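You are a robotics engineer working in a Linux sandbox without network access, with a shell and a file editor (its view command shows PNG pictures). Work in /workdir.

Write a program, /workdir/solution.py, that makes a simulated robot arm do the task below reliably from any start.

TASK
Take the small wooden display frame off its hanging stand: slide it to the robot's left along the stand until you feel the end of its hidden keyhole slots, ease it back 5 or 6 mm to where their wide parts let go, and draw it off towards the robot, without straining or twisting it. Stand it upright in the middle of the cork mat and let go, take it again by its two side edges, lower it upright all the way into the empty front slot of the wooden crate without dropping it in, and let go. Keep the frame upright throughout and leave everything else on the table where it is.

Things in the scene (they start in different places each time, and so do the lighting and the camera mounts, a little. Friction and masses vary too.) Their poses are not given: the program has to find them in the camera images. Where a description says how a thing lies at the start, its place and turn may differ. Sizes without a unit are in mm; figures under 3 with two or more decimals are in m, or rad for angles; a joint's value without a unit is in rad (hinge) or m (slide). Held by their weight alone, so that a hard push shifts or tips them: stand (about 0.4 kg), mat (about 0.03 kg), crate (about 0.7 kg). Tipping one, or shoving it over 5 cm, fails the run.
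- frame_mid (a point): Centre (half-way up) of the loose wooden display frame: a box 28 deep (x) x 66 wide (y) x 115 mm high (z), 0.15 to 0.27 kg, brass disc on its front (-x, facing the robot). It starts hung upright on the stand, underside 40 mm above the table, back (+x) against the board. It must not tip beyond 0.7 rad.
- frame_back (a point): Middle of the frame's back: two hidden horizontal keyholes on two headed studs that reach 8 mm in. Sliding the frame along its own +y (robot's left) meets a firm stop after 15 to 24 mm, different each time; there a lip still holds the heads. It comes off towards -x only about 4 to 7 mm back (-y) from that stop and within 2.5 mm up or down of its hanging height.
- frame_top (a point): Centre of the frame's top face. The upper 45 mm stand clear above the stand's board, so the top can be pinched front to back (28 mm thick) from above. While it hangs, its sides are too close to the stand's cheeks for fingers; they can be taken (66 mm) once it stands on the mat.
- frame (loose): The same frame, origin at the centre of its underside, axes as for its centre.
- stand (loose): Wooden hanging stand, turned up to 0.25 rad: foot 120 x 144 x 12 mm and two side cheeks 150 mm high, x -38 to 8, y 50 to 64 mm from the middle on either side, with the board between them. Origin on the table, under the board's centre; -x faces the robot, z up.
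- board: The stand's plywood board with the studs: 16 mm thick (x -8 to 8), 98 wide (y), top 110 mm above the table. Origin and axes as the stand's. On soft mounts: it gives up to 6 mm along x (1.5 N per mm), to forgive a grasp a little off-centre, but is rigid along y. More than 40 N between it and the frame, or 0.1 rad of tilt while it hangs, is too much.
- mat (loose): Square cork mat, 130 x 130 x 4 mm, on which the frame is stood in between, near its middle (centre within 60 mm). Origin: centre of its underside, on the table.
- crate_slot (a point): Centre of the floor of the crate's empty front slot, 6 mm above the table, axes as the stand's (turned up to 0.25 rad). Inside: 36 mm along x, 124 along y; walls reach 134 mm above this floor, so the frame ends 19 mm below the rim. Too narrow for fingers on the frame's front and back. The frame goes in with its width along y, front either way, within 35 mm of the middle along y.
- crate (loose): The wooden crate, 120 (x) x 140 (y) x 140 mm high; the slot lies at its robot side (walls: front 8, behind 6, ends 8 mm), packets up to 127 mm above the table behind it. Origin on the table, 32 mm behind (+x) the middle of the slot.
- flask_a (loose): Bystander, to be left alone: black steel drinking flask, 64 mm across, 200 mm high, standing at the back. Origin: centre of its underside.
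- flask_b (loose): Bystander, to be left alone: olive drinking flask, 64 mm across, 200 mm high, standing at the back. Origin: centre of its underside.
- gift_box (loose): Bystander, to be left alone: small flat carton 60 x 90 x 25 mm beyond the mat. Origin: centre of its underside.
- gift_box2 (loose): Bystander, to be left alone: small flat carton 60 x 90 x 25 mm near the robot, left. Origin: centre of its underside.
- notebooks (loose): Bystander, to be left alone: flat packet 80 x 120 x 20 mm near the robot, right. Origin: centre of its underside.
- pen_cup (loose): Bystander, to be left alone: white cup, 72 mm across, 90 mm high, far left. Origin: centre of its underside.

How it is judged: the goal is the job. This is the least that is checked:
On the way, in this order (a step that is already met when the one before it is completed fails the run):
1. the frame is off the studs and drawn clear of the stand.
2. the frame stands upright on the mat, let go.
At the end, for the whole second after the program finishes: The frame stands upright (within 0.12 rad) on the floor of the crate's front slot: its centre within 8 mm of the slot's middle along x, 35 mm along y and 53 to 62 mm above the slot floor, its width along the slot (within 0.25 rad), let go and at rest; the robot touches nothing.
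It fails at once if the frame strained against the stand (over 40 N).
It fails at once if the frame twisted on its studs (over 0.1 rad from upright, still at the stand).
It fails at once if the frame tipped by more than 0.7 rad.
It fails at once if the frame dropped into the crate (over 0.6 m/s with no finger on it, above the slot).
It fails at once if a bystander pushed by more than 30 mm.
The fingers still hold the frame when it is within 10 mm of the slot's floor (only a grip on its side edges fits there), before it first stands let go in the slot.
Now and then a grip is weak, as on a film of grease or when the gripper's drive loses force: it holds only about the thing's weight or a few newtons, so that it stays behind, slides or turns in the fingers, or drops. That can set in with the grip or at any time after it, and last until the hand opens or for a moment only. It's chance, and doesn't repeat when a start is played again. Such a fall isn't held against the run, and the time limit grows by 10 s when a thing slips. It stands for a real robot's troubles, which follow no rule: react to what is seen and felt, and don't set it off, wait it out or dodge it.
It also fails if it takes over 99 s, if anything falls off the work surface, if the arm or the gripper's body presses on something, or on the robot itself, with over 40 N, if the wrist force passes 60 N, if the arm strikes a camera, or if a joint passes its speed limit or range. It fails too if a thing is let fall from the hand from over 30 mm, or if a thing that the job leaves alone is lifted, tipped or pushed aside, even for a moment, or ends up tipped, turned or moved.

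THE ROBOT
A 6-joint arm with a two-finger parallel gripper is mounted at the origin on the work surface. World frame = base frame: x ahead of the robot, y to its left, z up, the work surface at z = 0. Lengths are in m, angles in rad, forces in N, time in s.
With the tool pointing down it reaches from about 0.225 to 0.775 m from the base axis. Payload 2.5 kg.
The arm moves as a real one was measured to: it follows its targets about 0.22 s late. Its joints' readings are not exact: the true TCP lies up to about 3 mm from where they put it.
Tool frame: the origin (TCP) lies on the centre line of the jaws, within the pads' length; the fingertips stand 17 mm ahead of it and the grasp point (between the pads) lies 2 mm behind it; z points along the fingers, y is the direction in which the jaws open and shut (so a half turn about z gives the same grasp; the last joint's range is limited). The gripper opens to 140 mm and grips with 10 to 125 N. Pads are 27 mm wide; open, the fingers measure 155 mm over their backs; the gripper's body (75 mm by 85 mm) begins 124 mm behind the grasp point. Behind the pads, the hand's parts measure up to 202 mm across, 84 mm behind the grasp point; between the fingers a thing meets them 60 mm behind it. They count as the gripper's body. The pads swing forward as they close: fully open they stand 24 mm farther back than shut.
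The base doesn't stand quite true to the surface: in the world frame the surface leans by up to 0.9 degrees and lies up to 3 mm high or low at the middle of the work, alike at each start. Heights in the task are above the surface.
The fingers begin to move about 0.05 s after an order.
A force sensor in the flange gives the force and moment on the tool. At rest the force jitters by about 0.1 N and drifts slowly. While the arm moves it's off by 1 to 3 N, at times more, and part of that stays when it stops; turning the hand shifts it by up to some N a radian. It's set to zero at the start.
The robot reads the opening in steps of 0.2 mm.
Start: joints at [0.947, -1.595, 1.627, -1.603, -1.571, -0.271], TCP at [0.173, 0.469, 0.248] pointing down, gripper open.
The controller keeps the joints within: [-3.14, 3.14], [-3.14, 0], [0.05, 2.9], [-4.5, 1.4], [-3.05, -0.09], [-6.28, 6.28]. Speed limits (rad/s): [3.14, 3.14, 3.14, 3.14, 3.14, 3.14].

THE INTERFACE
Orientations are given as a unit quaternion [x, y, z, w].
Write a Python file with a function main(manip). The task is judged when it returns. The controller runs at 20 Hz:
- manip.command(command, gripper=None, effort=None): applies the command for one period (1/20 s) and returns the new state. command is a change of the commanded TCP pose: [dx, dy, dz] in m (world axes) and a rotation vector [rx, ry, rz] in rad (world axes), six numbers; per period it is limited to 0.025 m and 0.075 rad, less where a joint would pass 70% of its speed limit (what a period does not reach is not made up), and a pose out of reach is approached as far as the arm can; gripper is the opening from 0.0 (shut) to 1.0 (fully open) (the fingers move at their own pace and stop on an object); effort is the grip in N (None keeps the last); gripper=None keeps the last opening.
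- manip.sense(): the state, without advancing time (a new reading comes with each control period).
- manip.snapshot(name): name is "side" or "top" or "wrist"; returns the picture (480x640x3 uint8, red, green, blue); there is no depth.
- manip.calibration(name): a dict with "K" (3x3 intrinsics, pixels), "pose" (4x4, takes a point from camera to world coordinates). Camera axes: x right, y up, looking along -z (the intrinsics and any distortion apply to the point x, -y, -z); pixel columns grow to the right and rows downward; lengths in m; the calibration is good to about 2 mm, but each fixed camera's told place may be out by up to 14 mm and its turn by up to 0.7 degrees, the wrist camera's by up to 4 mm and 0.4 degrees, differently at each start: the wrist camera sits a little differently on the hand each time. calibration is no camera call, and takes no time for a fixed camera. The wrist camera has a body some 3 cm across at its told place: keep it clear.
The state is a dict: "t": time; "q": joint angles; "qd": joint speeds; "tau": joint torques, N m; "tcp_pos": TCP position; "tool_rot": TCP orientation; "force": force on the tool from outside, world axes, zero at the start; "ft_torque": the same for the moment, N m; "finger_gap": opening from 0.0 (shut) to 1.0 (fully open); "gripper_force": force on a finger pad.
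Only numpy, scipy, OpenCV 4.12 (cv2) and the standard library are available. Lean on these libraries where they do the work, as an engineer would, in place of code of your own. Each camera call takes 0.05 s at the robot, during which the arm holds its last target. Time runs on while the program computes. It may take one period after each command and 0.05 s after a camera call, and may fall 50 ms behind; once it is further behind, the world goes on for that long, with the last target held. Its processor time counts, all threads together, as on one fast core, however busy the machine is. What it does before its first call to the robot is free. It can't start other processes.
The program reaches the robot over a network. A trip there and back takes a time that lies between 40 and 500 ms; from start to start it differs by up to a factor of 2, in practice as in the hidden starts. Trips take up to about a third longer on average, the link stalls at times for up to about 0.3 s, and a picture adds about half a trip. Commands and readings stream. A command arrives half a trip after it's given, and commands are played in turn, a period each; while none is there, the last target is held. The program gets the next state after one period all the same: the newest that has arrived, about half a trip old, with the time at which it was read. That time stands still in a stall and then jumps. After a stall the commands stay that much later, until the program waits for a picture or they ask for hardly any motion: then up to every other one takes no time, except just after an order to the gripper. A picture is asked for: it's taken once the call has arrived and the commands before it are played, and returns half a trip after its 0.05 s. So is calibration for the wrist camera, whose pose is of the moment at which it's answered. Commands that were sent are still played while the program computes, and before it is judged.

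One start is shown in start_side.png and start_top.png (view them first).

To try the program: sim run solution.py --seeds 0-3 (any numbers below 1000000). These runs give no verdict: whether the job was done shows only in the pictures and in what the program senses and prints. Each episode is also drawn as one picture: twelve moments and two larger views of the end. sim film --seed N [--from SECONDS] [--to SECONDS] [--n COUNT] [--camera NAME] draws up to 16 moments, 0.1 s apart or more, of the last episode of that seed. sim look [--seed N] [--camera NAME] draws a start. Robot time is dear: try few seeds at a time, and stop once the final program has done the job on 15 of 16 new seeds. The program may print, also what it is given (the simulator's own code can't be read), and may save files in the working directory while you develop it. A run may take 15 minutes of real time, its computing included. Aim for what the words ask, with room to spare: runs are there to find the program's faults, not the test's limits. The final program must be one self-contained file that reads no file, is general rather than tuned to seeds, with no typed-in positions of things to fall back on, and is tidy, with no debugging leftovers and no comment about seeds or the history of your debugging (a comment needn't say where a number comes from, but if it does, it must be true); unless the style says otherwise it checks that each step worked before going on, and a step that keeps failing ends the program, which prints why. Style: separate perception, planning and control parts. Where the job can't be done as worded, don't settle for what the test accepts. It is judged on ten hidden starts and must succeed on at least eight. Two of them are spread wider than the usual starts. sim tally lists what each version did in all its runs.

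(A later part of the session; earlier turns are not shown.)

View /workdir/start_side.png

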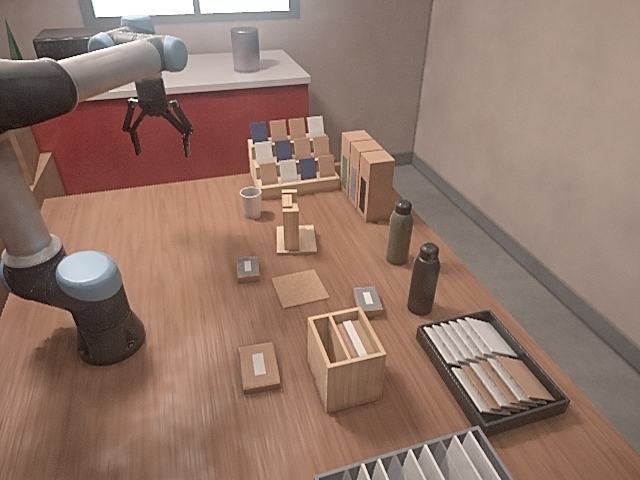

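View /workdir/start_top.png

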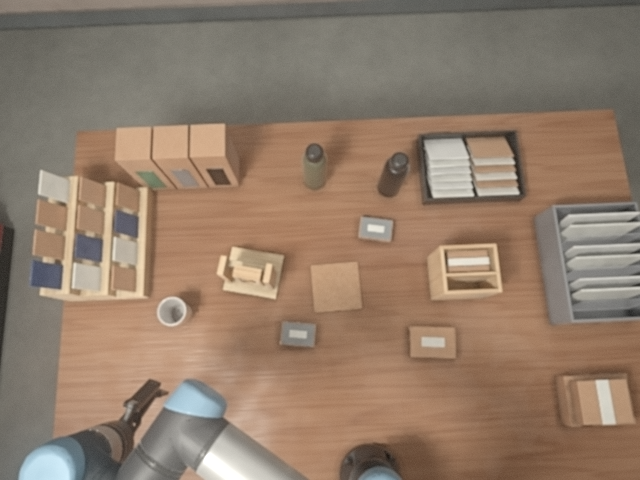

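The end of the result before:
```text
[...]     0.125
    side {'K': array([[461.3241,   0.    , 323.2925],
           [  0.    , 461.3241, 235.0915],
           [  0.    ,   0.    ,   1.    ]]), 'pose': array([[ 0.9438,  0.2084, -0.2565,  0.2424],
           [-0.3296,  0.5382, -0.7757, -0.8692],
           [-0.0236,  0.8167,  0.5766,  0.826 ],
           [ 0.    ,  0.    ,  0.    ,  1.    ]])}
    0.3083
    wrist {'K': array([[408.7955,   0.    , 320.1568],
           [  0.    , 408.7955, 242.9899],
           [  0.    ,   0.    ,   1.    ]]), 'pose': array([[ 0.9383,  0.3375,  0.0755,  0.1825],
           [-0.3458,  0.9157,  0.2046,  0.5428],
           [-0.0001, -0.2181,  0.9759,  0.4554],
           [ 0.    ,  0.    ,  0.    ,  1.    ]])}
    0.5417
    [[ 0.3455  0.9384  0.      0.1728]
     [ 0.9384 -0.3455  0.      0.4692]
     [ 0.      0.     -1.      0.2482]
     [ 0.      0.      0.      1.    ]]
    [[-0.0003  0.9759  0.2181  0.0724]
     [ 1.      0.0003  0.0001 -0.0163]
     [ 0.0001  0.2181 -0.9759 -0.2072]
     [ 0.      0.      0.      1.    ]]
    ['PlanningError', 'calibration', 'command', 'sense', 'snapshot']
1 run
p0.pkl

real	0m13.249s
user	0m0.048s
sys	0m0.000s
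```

```bash
cd /workdir; cat > dev/u.py <<'E'
import numpy as np, cv2, pickle
np.set_printoptions(precision=4,suppress=True,linewidth=150)
def back(c,uv,z):
    K,T=c['K'],c['pose']; d=np.array([(uv[0]-K[0,2])/K[0,0],-(uv[1]-K[1,2])/K[1,1],-1]); d=T[:3,:3]@d
    return T[:3,3]+d*(z-T[2,3])/d[2]
E
python3 -c "
import sys; sys.path.insert(0,'dev')
from u import *
D=pickle.load(open('data/p0.pkl','rb')); im,c=D['top']
for n,uv,z in (('stand',(435,279),.012),('frame',(452,281),.155),('crate',(199,277),.14),('mat',(324,240),0)): print(n,back(c,uv,z))
a=cv2.resize(im[180:340,140:500,::-1],None,fx=4,fy=4,interpolation=cv2.INTER_CUBIC)
b=cv2.resize(D['side'][0][150:420,180:540,::-1],None,fx=4,fy=4,interpolation=cv2.INTER_CUBIC)
cv2.imwrite('m.png',np.vstack([a,b]))
"
```

View /workdir/m.png

```text
stand [ 0.4651 -0.2026  0.012 ]
frame [ 0.4396 -0.2067  0.155 ]
crate [0.4764 0.4136 0.14  ]
mat [0.5901 0.0974 0.    ]
```

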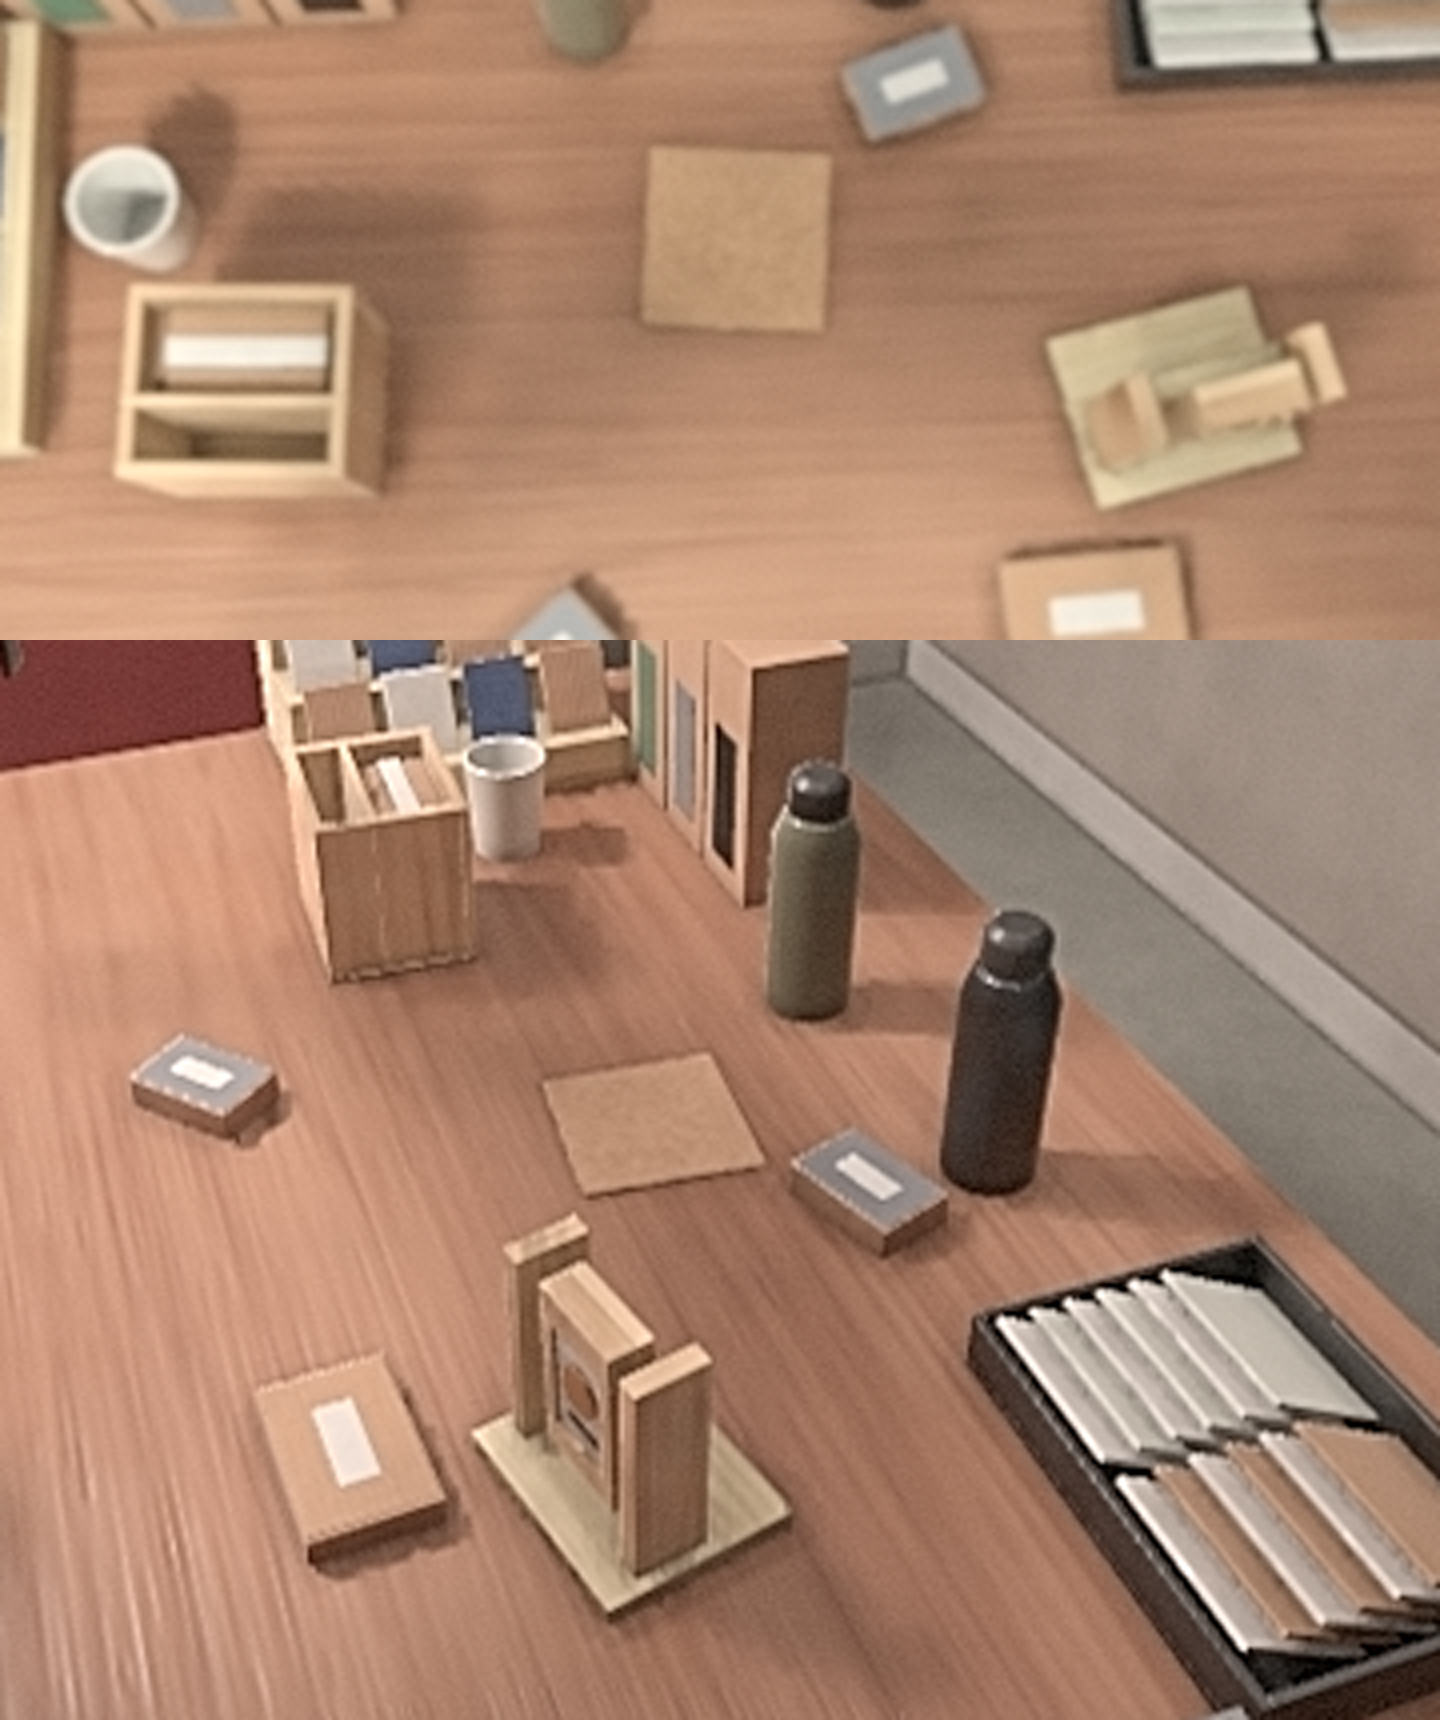

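```bash
cd /workdir; python3 -c "
import cv2,numpy as np
I=[cv2.imread(f'pics/look_{i}.png') for i in range(1,7)]
O=[]
for i in I:
    f=cv2.GaussianBlur(i.astype(np.float32),(0,0),0.8)+1
    b,g,r=np.log(f).transpose(2,0,1)
    h=np.degrees(np.arctan2(np.sqrt(3)*(g-b),2*r-g-b))
    O.append(cv2.applyColorMap(np.clip((h-15)*7,0,255).astype(np.uint8),cv2.COLORMAP_TURBO))
cv2.imwrite('m.png',np.vstack([np.hstack(O[0:3]),np.hstack(O[3:6])]))"
cat > dev/p1.py <<'E'
import numpy as np, cv2, pickle, time
from scipy.spatial.transform import Rotation as R
np.set_printoptions(precision=4,suppress=True)
def down(psi):
    return R.from_euler('z',psi)*R.from_euler('x',np.pi)
def main(m):
    s=m.sense(); st={'p':s['tcp_pos'].copy(),'R':R.from_quat(s['tool_rot'])}
    log=[];D=[]
    def go(p,psi,T,g=None):
        n=int(T*20); p0=st['p'].copy(); rv=(down(psi)*st['R'].inv()).as_rotvec(); last=0
        for i in range(1,n+1):
            u=i/n; a=u*u*(3-2*u)
            s=m.command(np.r_[(np.array(p)-p0)*(a-last),rv*(a-last)],gripper=g); last=a; log.append((p0+(np.array(p)-p0)*a,s))
        st['p']=np.array(p,float); st['R']=down(psi)
        for i in range(10): log.append((st['p'],m.command(np.zeros(6))))
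    def snap(tag):
        t0=m.sense()['t'];im=m.snapshot('wrist');t1=m.sense()['t'];c=m.calibration('wrist');s=m.sense();D.append((tag,im,c,s));print(tag,t0,t1,s['t'],s['tcp_pos']-st['p'],s['force'],s['q'])
    go([.45,.41,.22],0.0,2.2); snap('crate0')
    go([.57,.10,.25],0.0,1.4); snap('mat')
    go([.44,-.207,.22],0.0,1.4); snap('stand0')
    go([.44,-.207,.20],0.25+np.pi/2,2.0,g=.45); snap('stand90')
    go([.44,-.207,.20],0.25-np.pi/2+.01,3.4,g=.2); snap('stand-90')
    go([.44,-.207,.20],0.25-np.pi/2+.01,.5,g=0); snap('shut')
    pickle.dump((D,log),open('/workdir/data/p1.pkl','wb'))
E
sim run dev/p1.py --seeds 1; python3 -c "
import pickle,cv2,numpy as np
D,log=pickle.load(open('data/p1.pkl','rb'))
O=[d[1][...,::-1] for d in D]
cv2.imwrite('m2.png',np.vstack([np.hstack(O[0:3]),np.hstack(O[3:6])]))"
```

View /workdir/m.png

View /workdir/m2.png

```text
seed 1: ran (16.7 s)
  peaks (forces smoothed over 0.04 s; joint_speed as a share of its limit): {'wrist_N': 1.03, 'joint_speed': 0.43}
  printed:
    crate0 2.6583 2.8333 2.9167 [-0.  0.  0.] [-7.6203  0.5582 -0.2294] [ 0.517  -1.3263  1.3991 -1.6436 -1.5708  0.5169]
    mat 4.8083 4.9917 5.0667 [-0.      0.0001 -0.    ] [-7.0941  0.0037  0.3783] [-0.0599 -1.4029  1.4161 -1.584  -1.5708 -0.0599]
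    stand0 6.9667 7.1333 7.2167 [0.     0.0001 0.    ] [-6.5519  0.5779  0.2079] [-0.7188 -1.6237  1.7273 -1.6744 -1.5708 -0.7187]
    stand90 9.7083 9.8917 9.9667 [ 0. -0.  0.] [2.1552 3.3702 0.5847] [-0.7189 -1.6175  1.7729 -1.7262 -1.5708 -2.5395]
    stand-90 13.8667 14.025 14.1083 [ 0.  0. -0.] [-9.5385  7.4688  0.0583] [-0.7189 -1.6175  1.7729 -1.7262 -1.5708  0.5917]
    shut 15.1083 15.275 15.3667 [ 0. -0. -0.] [-9.5683  7.4267  0.0742] [-0.7189 -1.6175  1.7729 -1.7262 -1.5708  0.5919]
seed 1 drawn, picture: /workdir/pics/film_2_1.png
1 run
```

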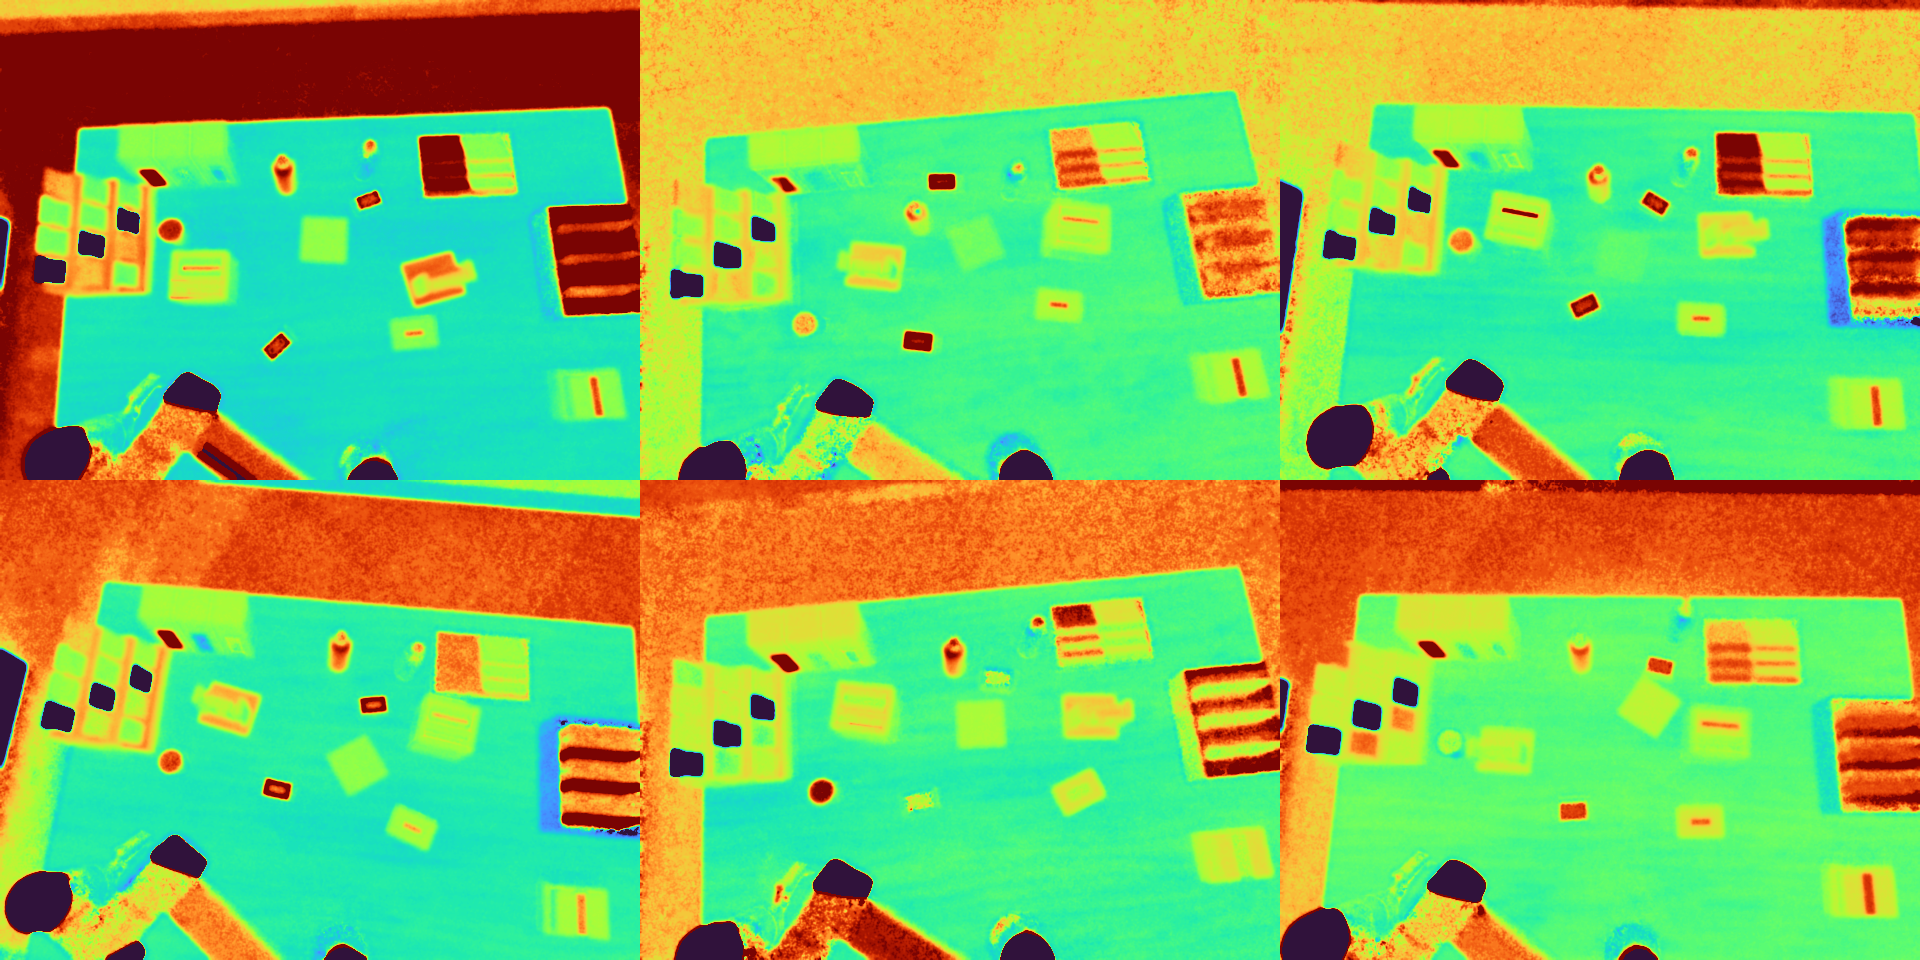

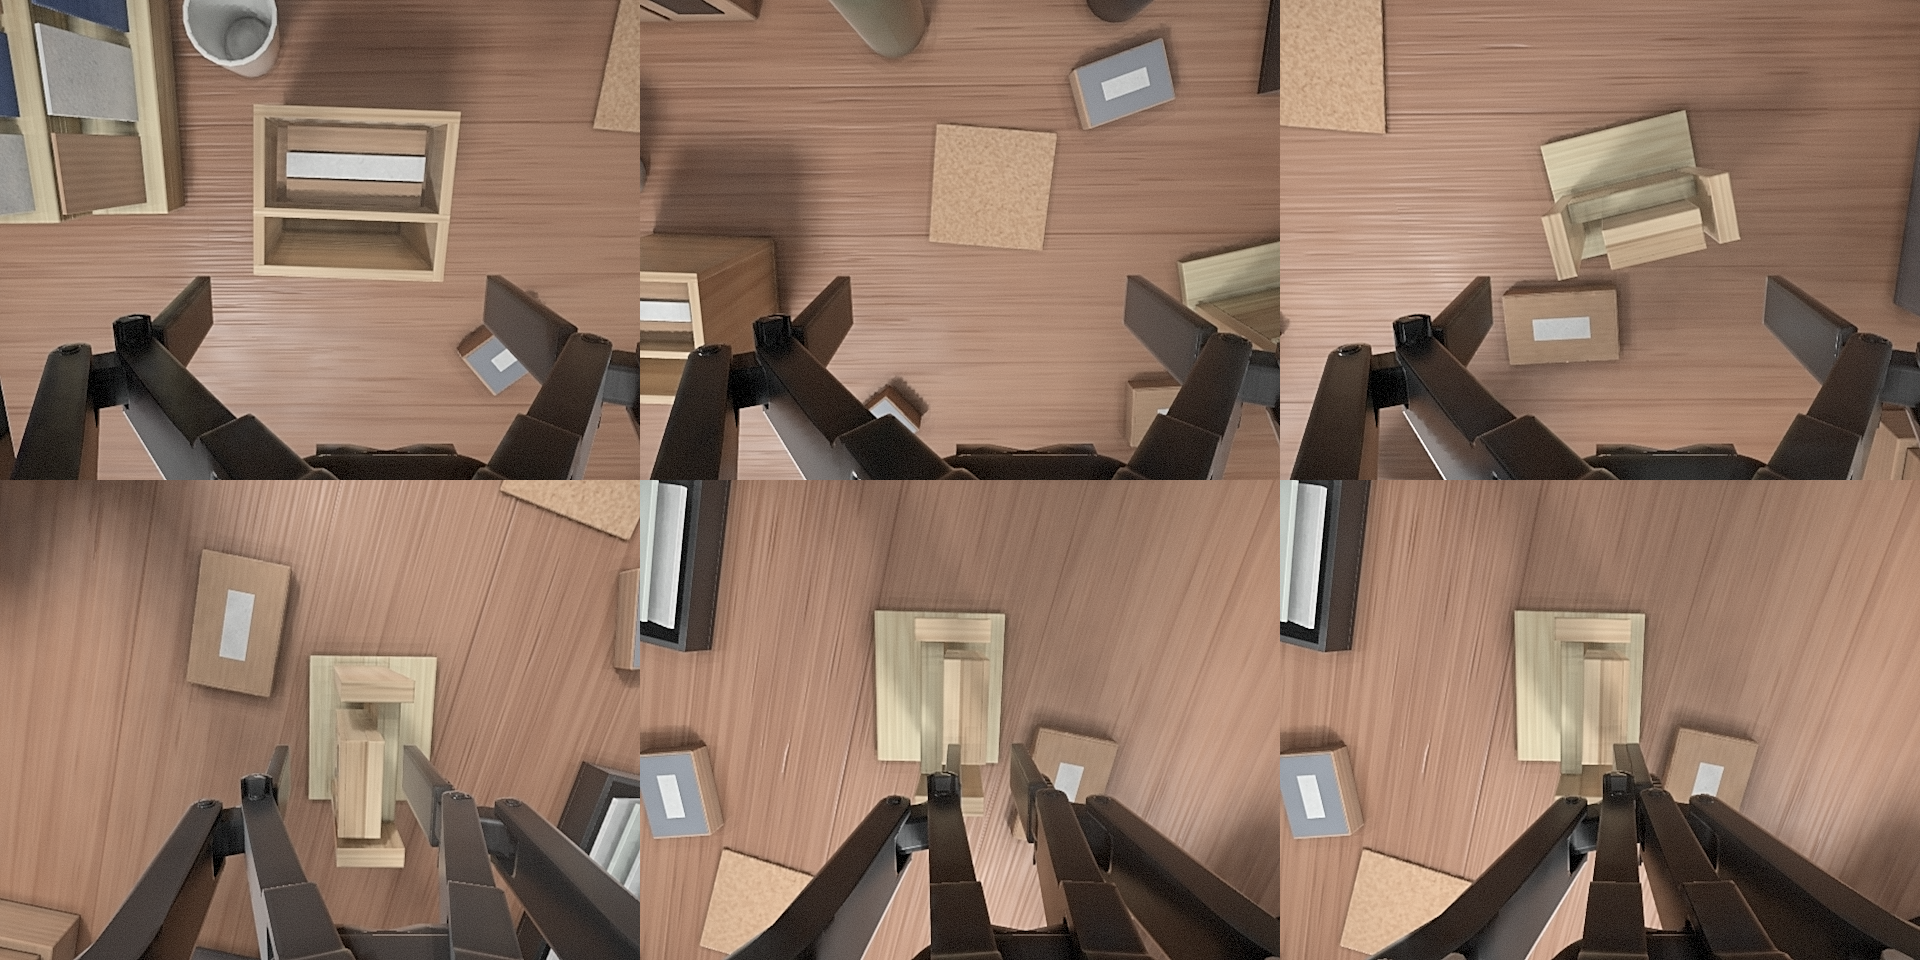

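```bash
cd /workdir; python3 -c "import matplotlib; print(matplotlib.__version__)"; cat >> dev/u.py <<'E'
def plot(series,path,W=1500,H=220):
    out=[]
    for name,t,Y in series:
        Y=np.asarray(Y,float).reshape(len(t),-1); t=np.asarray(t); im=np.full((H,W,3),255,np.uint8)
        lo,hi=Y.min(),Y.max(); hi=max(hi,lo+1e-6)
        X=60+(t-t.min())/(np.ptp(t)+1e-9)*(W-70)
        for k in range(int(np.ceil(t.min())),int(t.max())+1):
            x=int(60+(k-t.min())/np.ptp(t)*(W-70)); cv2.line(im,(x,0),(x,H),(230,230,230)); cv2.putText(im,str(k),(x,H-2),0,.35,(0,0,0))
        for v in np.linspace(lo,hi,5):
            y=int(H-15-(v-lo)/(hi-lo)*(H-30)); cv2.line(im,(60,y),(W,y),(230,230,230)); cv2.putText(im,'%.3g'%v,(2,y),0,.4,(0,0,0))
        for j in range(Y.shape[1]):
            P=np.c_[X,H-15-(Y[:,j]-lo)/(hi-lo)*(H-30)].astype(np.int32); cv2.polylines(im,[P],False,[(0,0,220),(0,150,0),(220,0,0),(0,0,0),(200,0,200),(0,180,180)][j%6],1,cv2.LINE_AA)
        cv2.putText(im,name,(70,14),0,.5,(0,0,0)); out.append(im)
    cv2.imwrite(path,np.vstack(out))
E
python3 -c "
import sys; sys.path.insert(0,'dev')
from u import *
from scipy.spatial.transform import Rotation as R
D,log=pickle.load(open('data/p1.pkl','rb'))
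t=[s['t'] for _,s in log]
plot([(k,t,[s[k] for _,s in log]) for k in ('force','ft_torque','qd','finger_gap')]+[('err',t,[p-s['tcp_pos'] for p,s in log])],'m.png')
for tag,im,c,s in D:
    T=np.eye(4);T[:3,:3]=R.from_quat(s['tool_rot']).as_matrix();T[:3,3]=s['tcp_pos']
    H=np.linalg.inv(T)@c['pose']; print(tag,H[:3,3],H[:3,2],s['finger_gap'])
K=c['K']
for z in (-.007,.017):
  for y in (-.07,.07,0):
    for x in (.0135,-.0135):
        p=np.linalg.inv(H)@[x,y,z,1]; print(x,y,z,K[0,2]+K[0,0]*p[0]/-p[2],K[1,2]-K[0,0]*p[1]/-p[2])
a=cv2.resize(D[1][1][260:360,130:230,::-1],None,fx=7,fy=7,interpolation=cv2.INTER_NEAREST);b=cv2.resize(D[1][1][260:360,470:570,::-1],None,fx=7,fy=7,interpolation=cv2.INTER_NEAREST)
c=cv2.resize(D[2][1][100:300,240:480,::-1],None,fx=3.5,fy=3.5,interpolation=cv2.INTER_CUBIC);d=cv2.resize(D[3][1][170:400,290:450,::-1],None,fx=3.5,fy=3.5,interpolation=cv2.INTER_CUBIC)[50:750]
cv2.imwrite('m2.png',np.vstack([np.hstack([a,b]),np.hstack([c,d])]))
"
```

View /workdir/m.png

View /workdir/m2.png

```text
crate0 [ 0.0724 -0.0163 -0.2072] [ 0.2181  0.0001 -0.9759] 0.9997499999999999
mat [ 0.0724 -0.0163 -0.2072] [ 0.2181  0.0001 -0.9759] 0.9997499999999999
stand0 [ 0.0724 -0.0163 -0.2072] [ 0.2181  0.0001 -0.9759] 0.9997499999999999
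stand90 [ 0.0724 -0.0163 -0.2072] [ 0.2181  0.0001 -0.9759] 0.44949999999999996
stand-90 [ 0.0724 -0.0163 -0.2072] [ 0.2181  0.0001 -0.9759] 0.20039285714285712
shut [ 0.0724 -0.0163 -0.2072] [ 0.2181  0.0001 -0.9759] 0.0
0.0135 -0.07 -0.007 214.78245986906398 270.1639068302114
-0.0135 -0.07 -0.007 217.69646169570615 319.7209515554952
0.0135 0.07 -0.007 489.62950321787383 270.0877734091139
-0.0135 0.07 -0.007 484.98409242162404 319.651363661032
0.0135 0 -0.007 352.1996352200066 270.12584187761246
-0.0135 0 -0.007 351.33427503209197 319.68615917088135
0.0135 -0.07 0.017 225.4392652922046 258.17914964758796
-0.0135 -0.07 0.017 227.80176220313012 303.14710350822185
0.0135 0.07 0.017 472.4967479399587 258.10971920770874
-0.0135 0.07 0.017 468.7341706463759 303.0830354140955
0.0135 0 0.017 348.96287875134004 258.1444358687296
-0.0135 0 0.017 348.26308966811786 303.1150707579726
Traceback (most recent call last):
  File "<string>", line 1, in <module>
    import matplotlib; print(matplotlib.__version__)
    ^^^^^^^^^^^^^^^^^
ModuleNotFoundError: No module named 'matplotlib'
```

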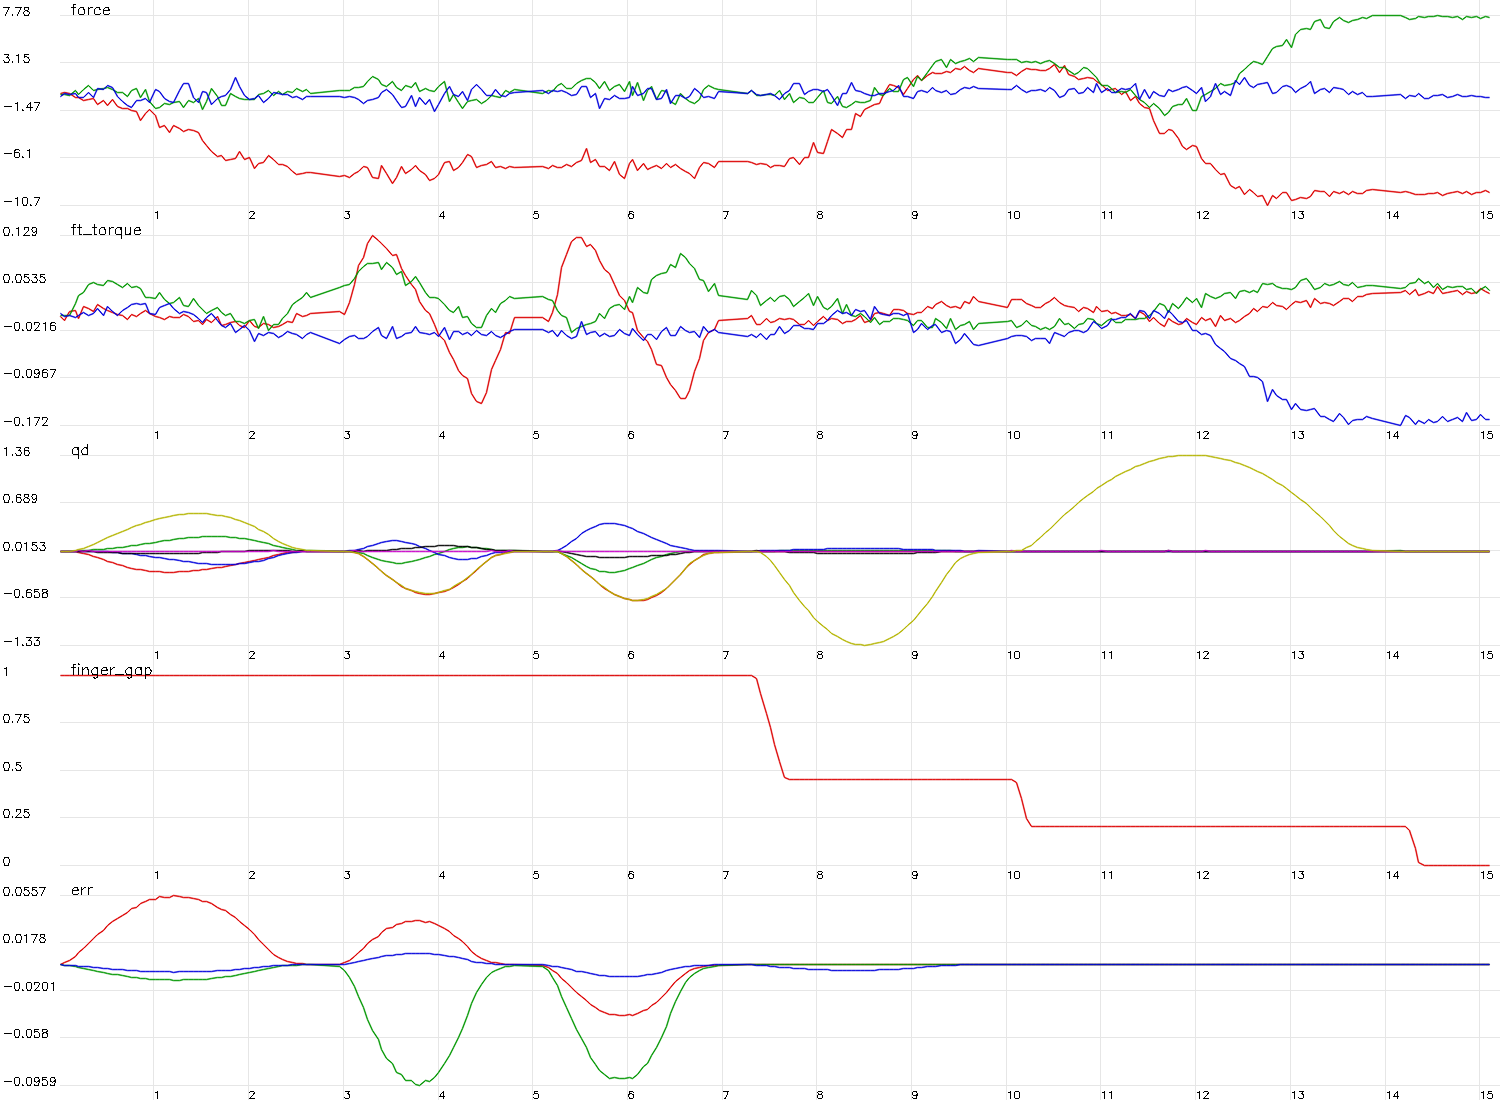

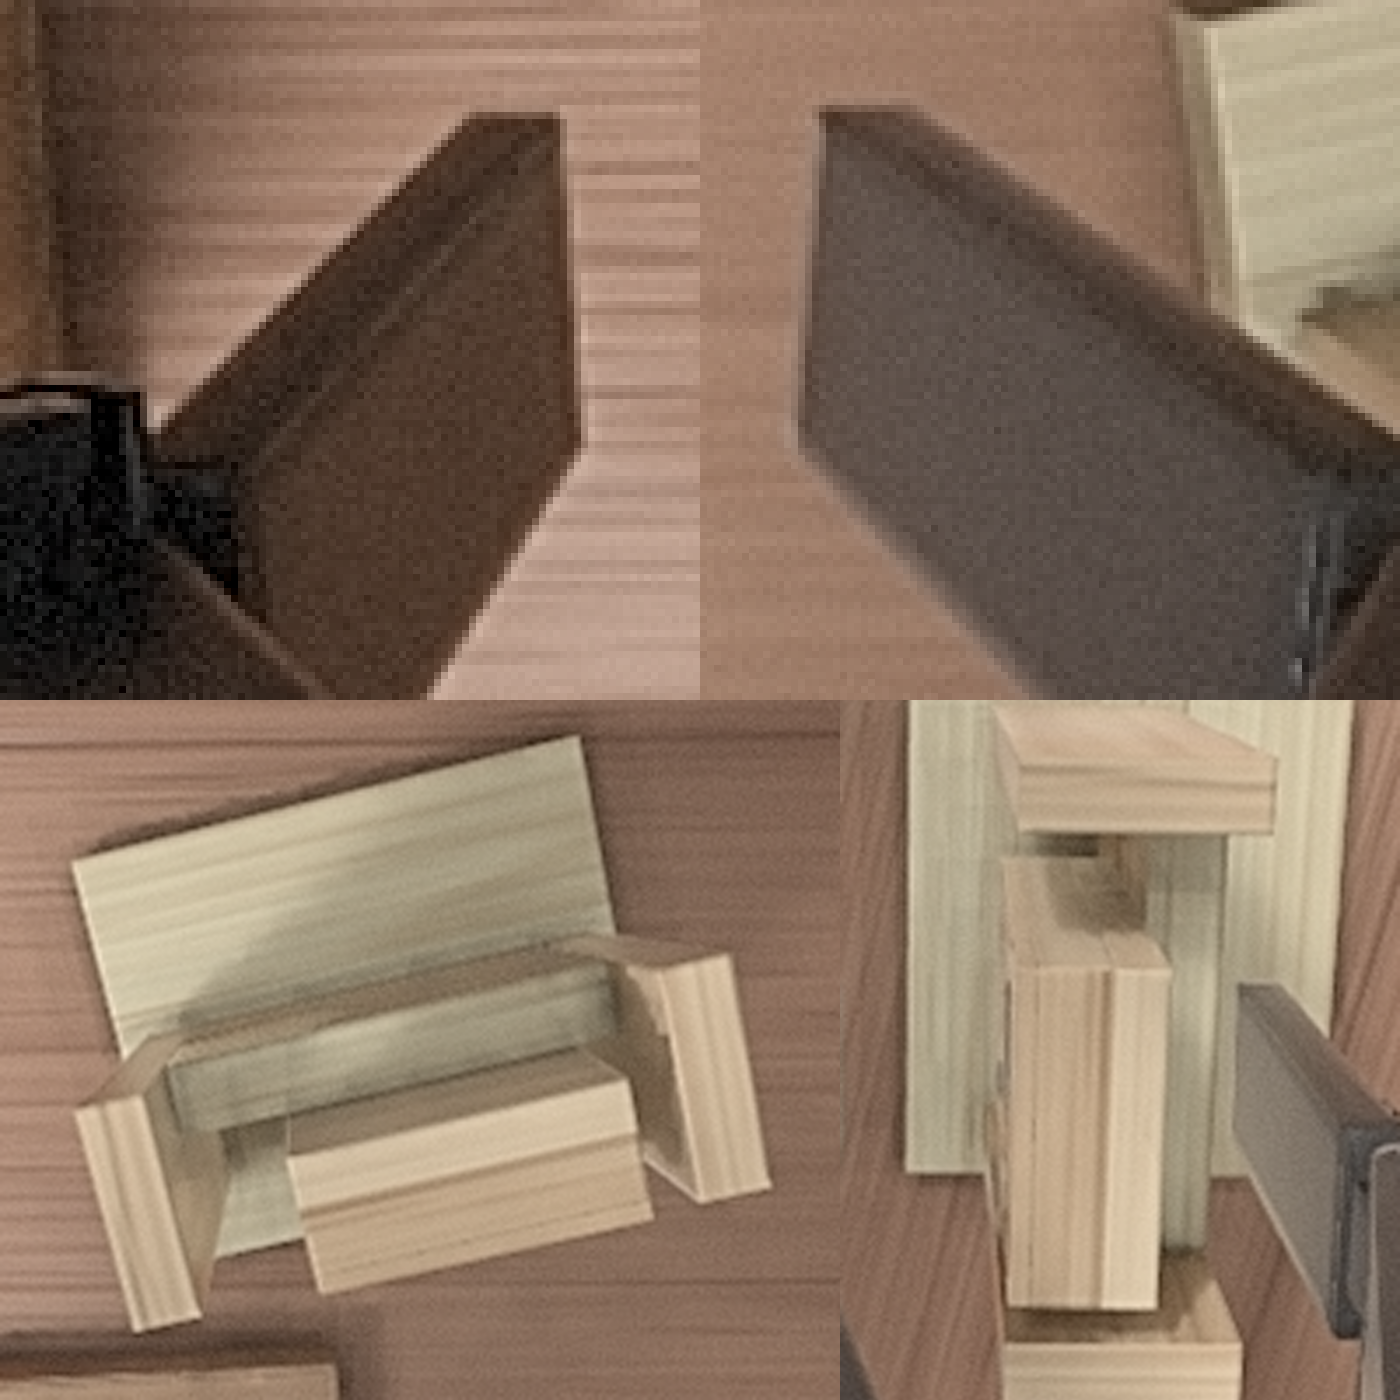

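```bash
cd /workdir; mkdir -p data/look; for s in $(seq 10 49); do p=$(sim look --seed $s --camera top | awk '{print $2}'); mv $p data/look/top_$s.png; done; for i in 1 2 3 4 5 6; do cp pics/look_$i.png data/look/top_$i.png; done; python3 -c "
import cv2,numpy as np
I=[cv2.imread(f'data/look/top_{i}.png')[110:400,110:560] for i in range(10,34)]
cv2.imwrite('m.png',np.vstack([np.hstack(I[k:k+4]) for k in range(0,24,4)]))"
```

View /workdir/m.png

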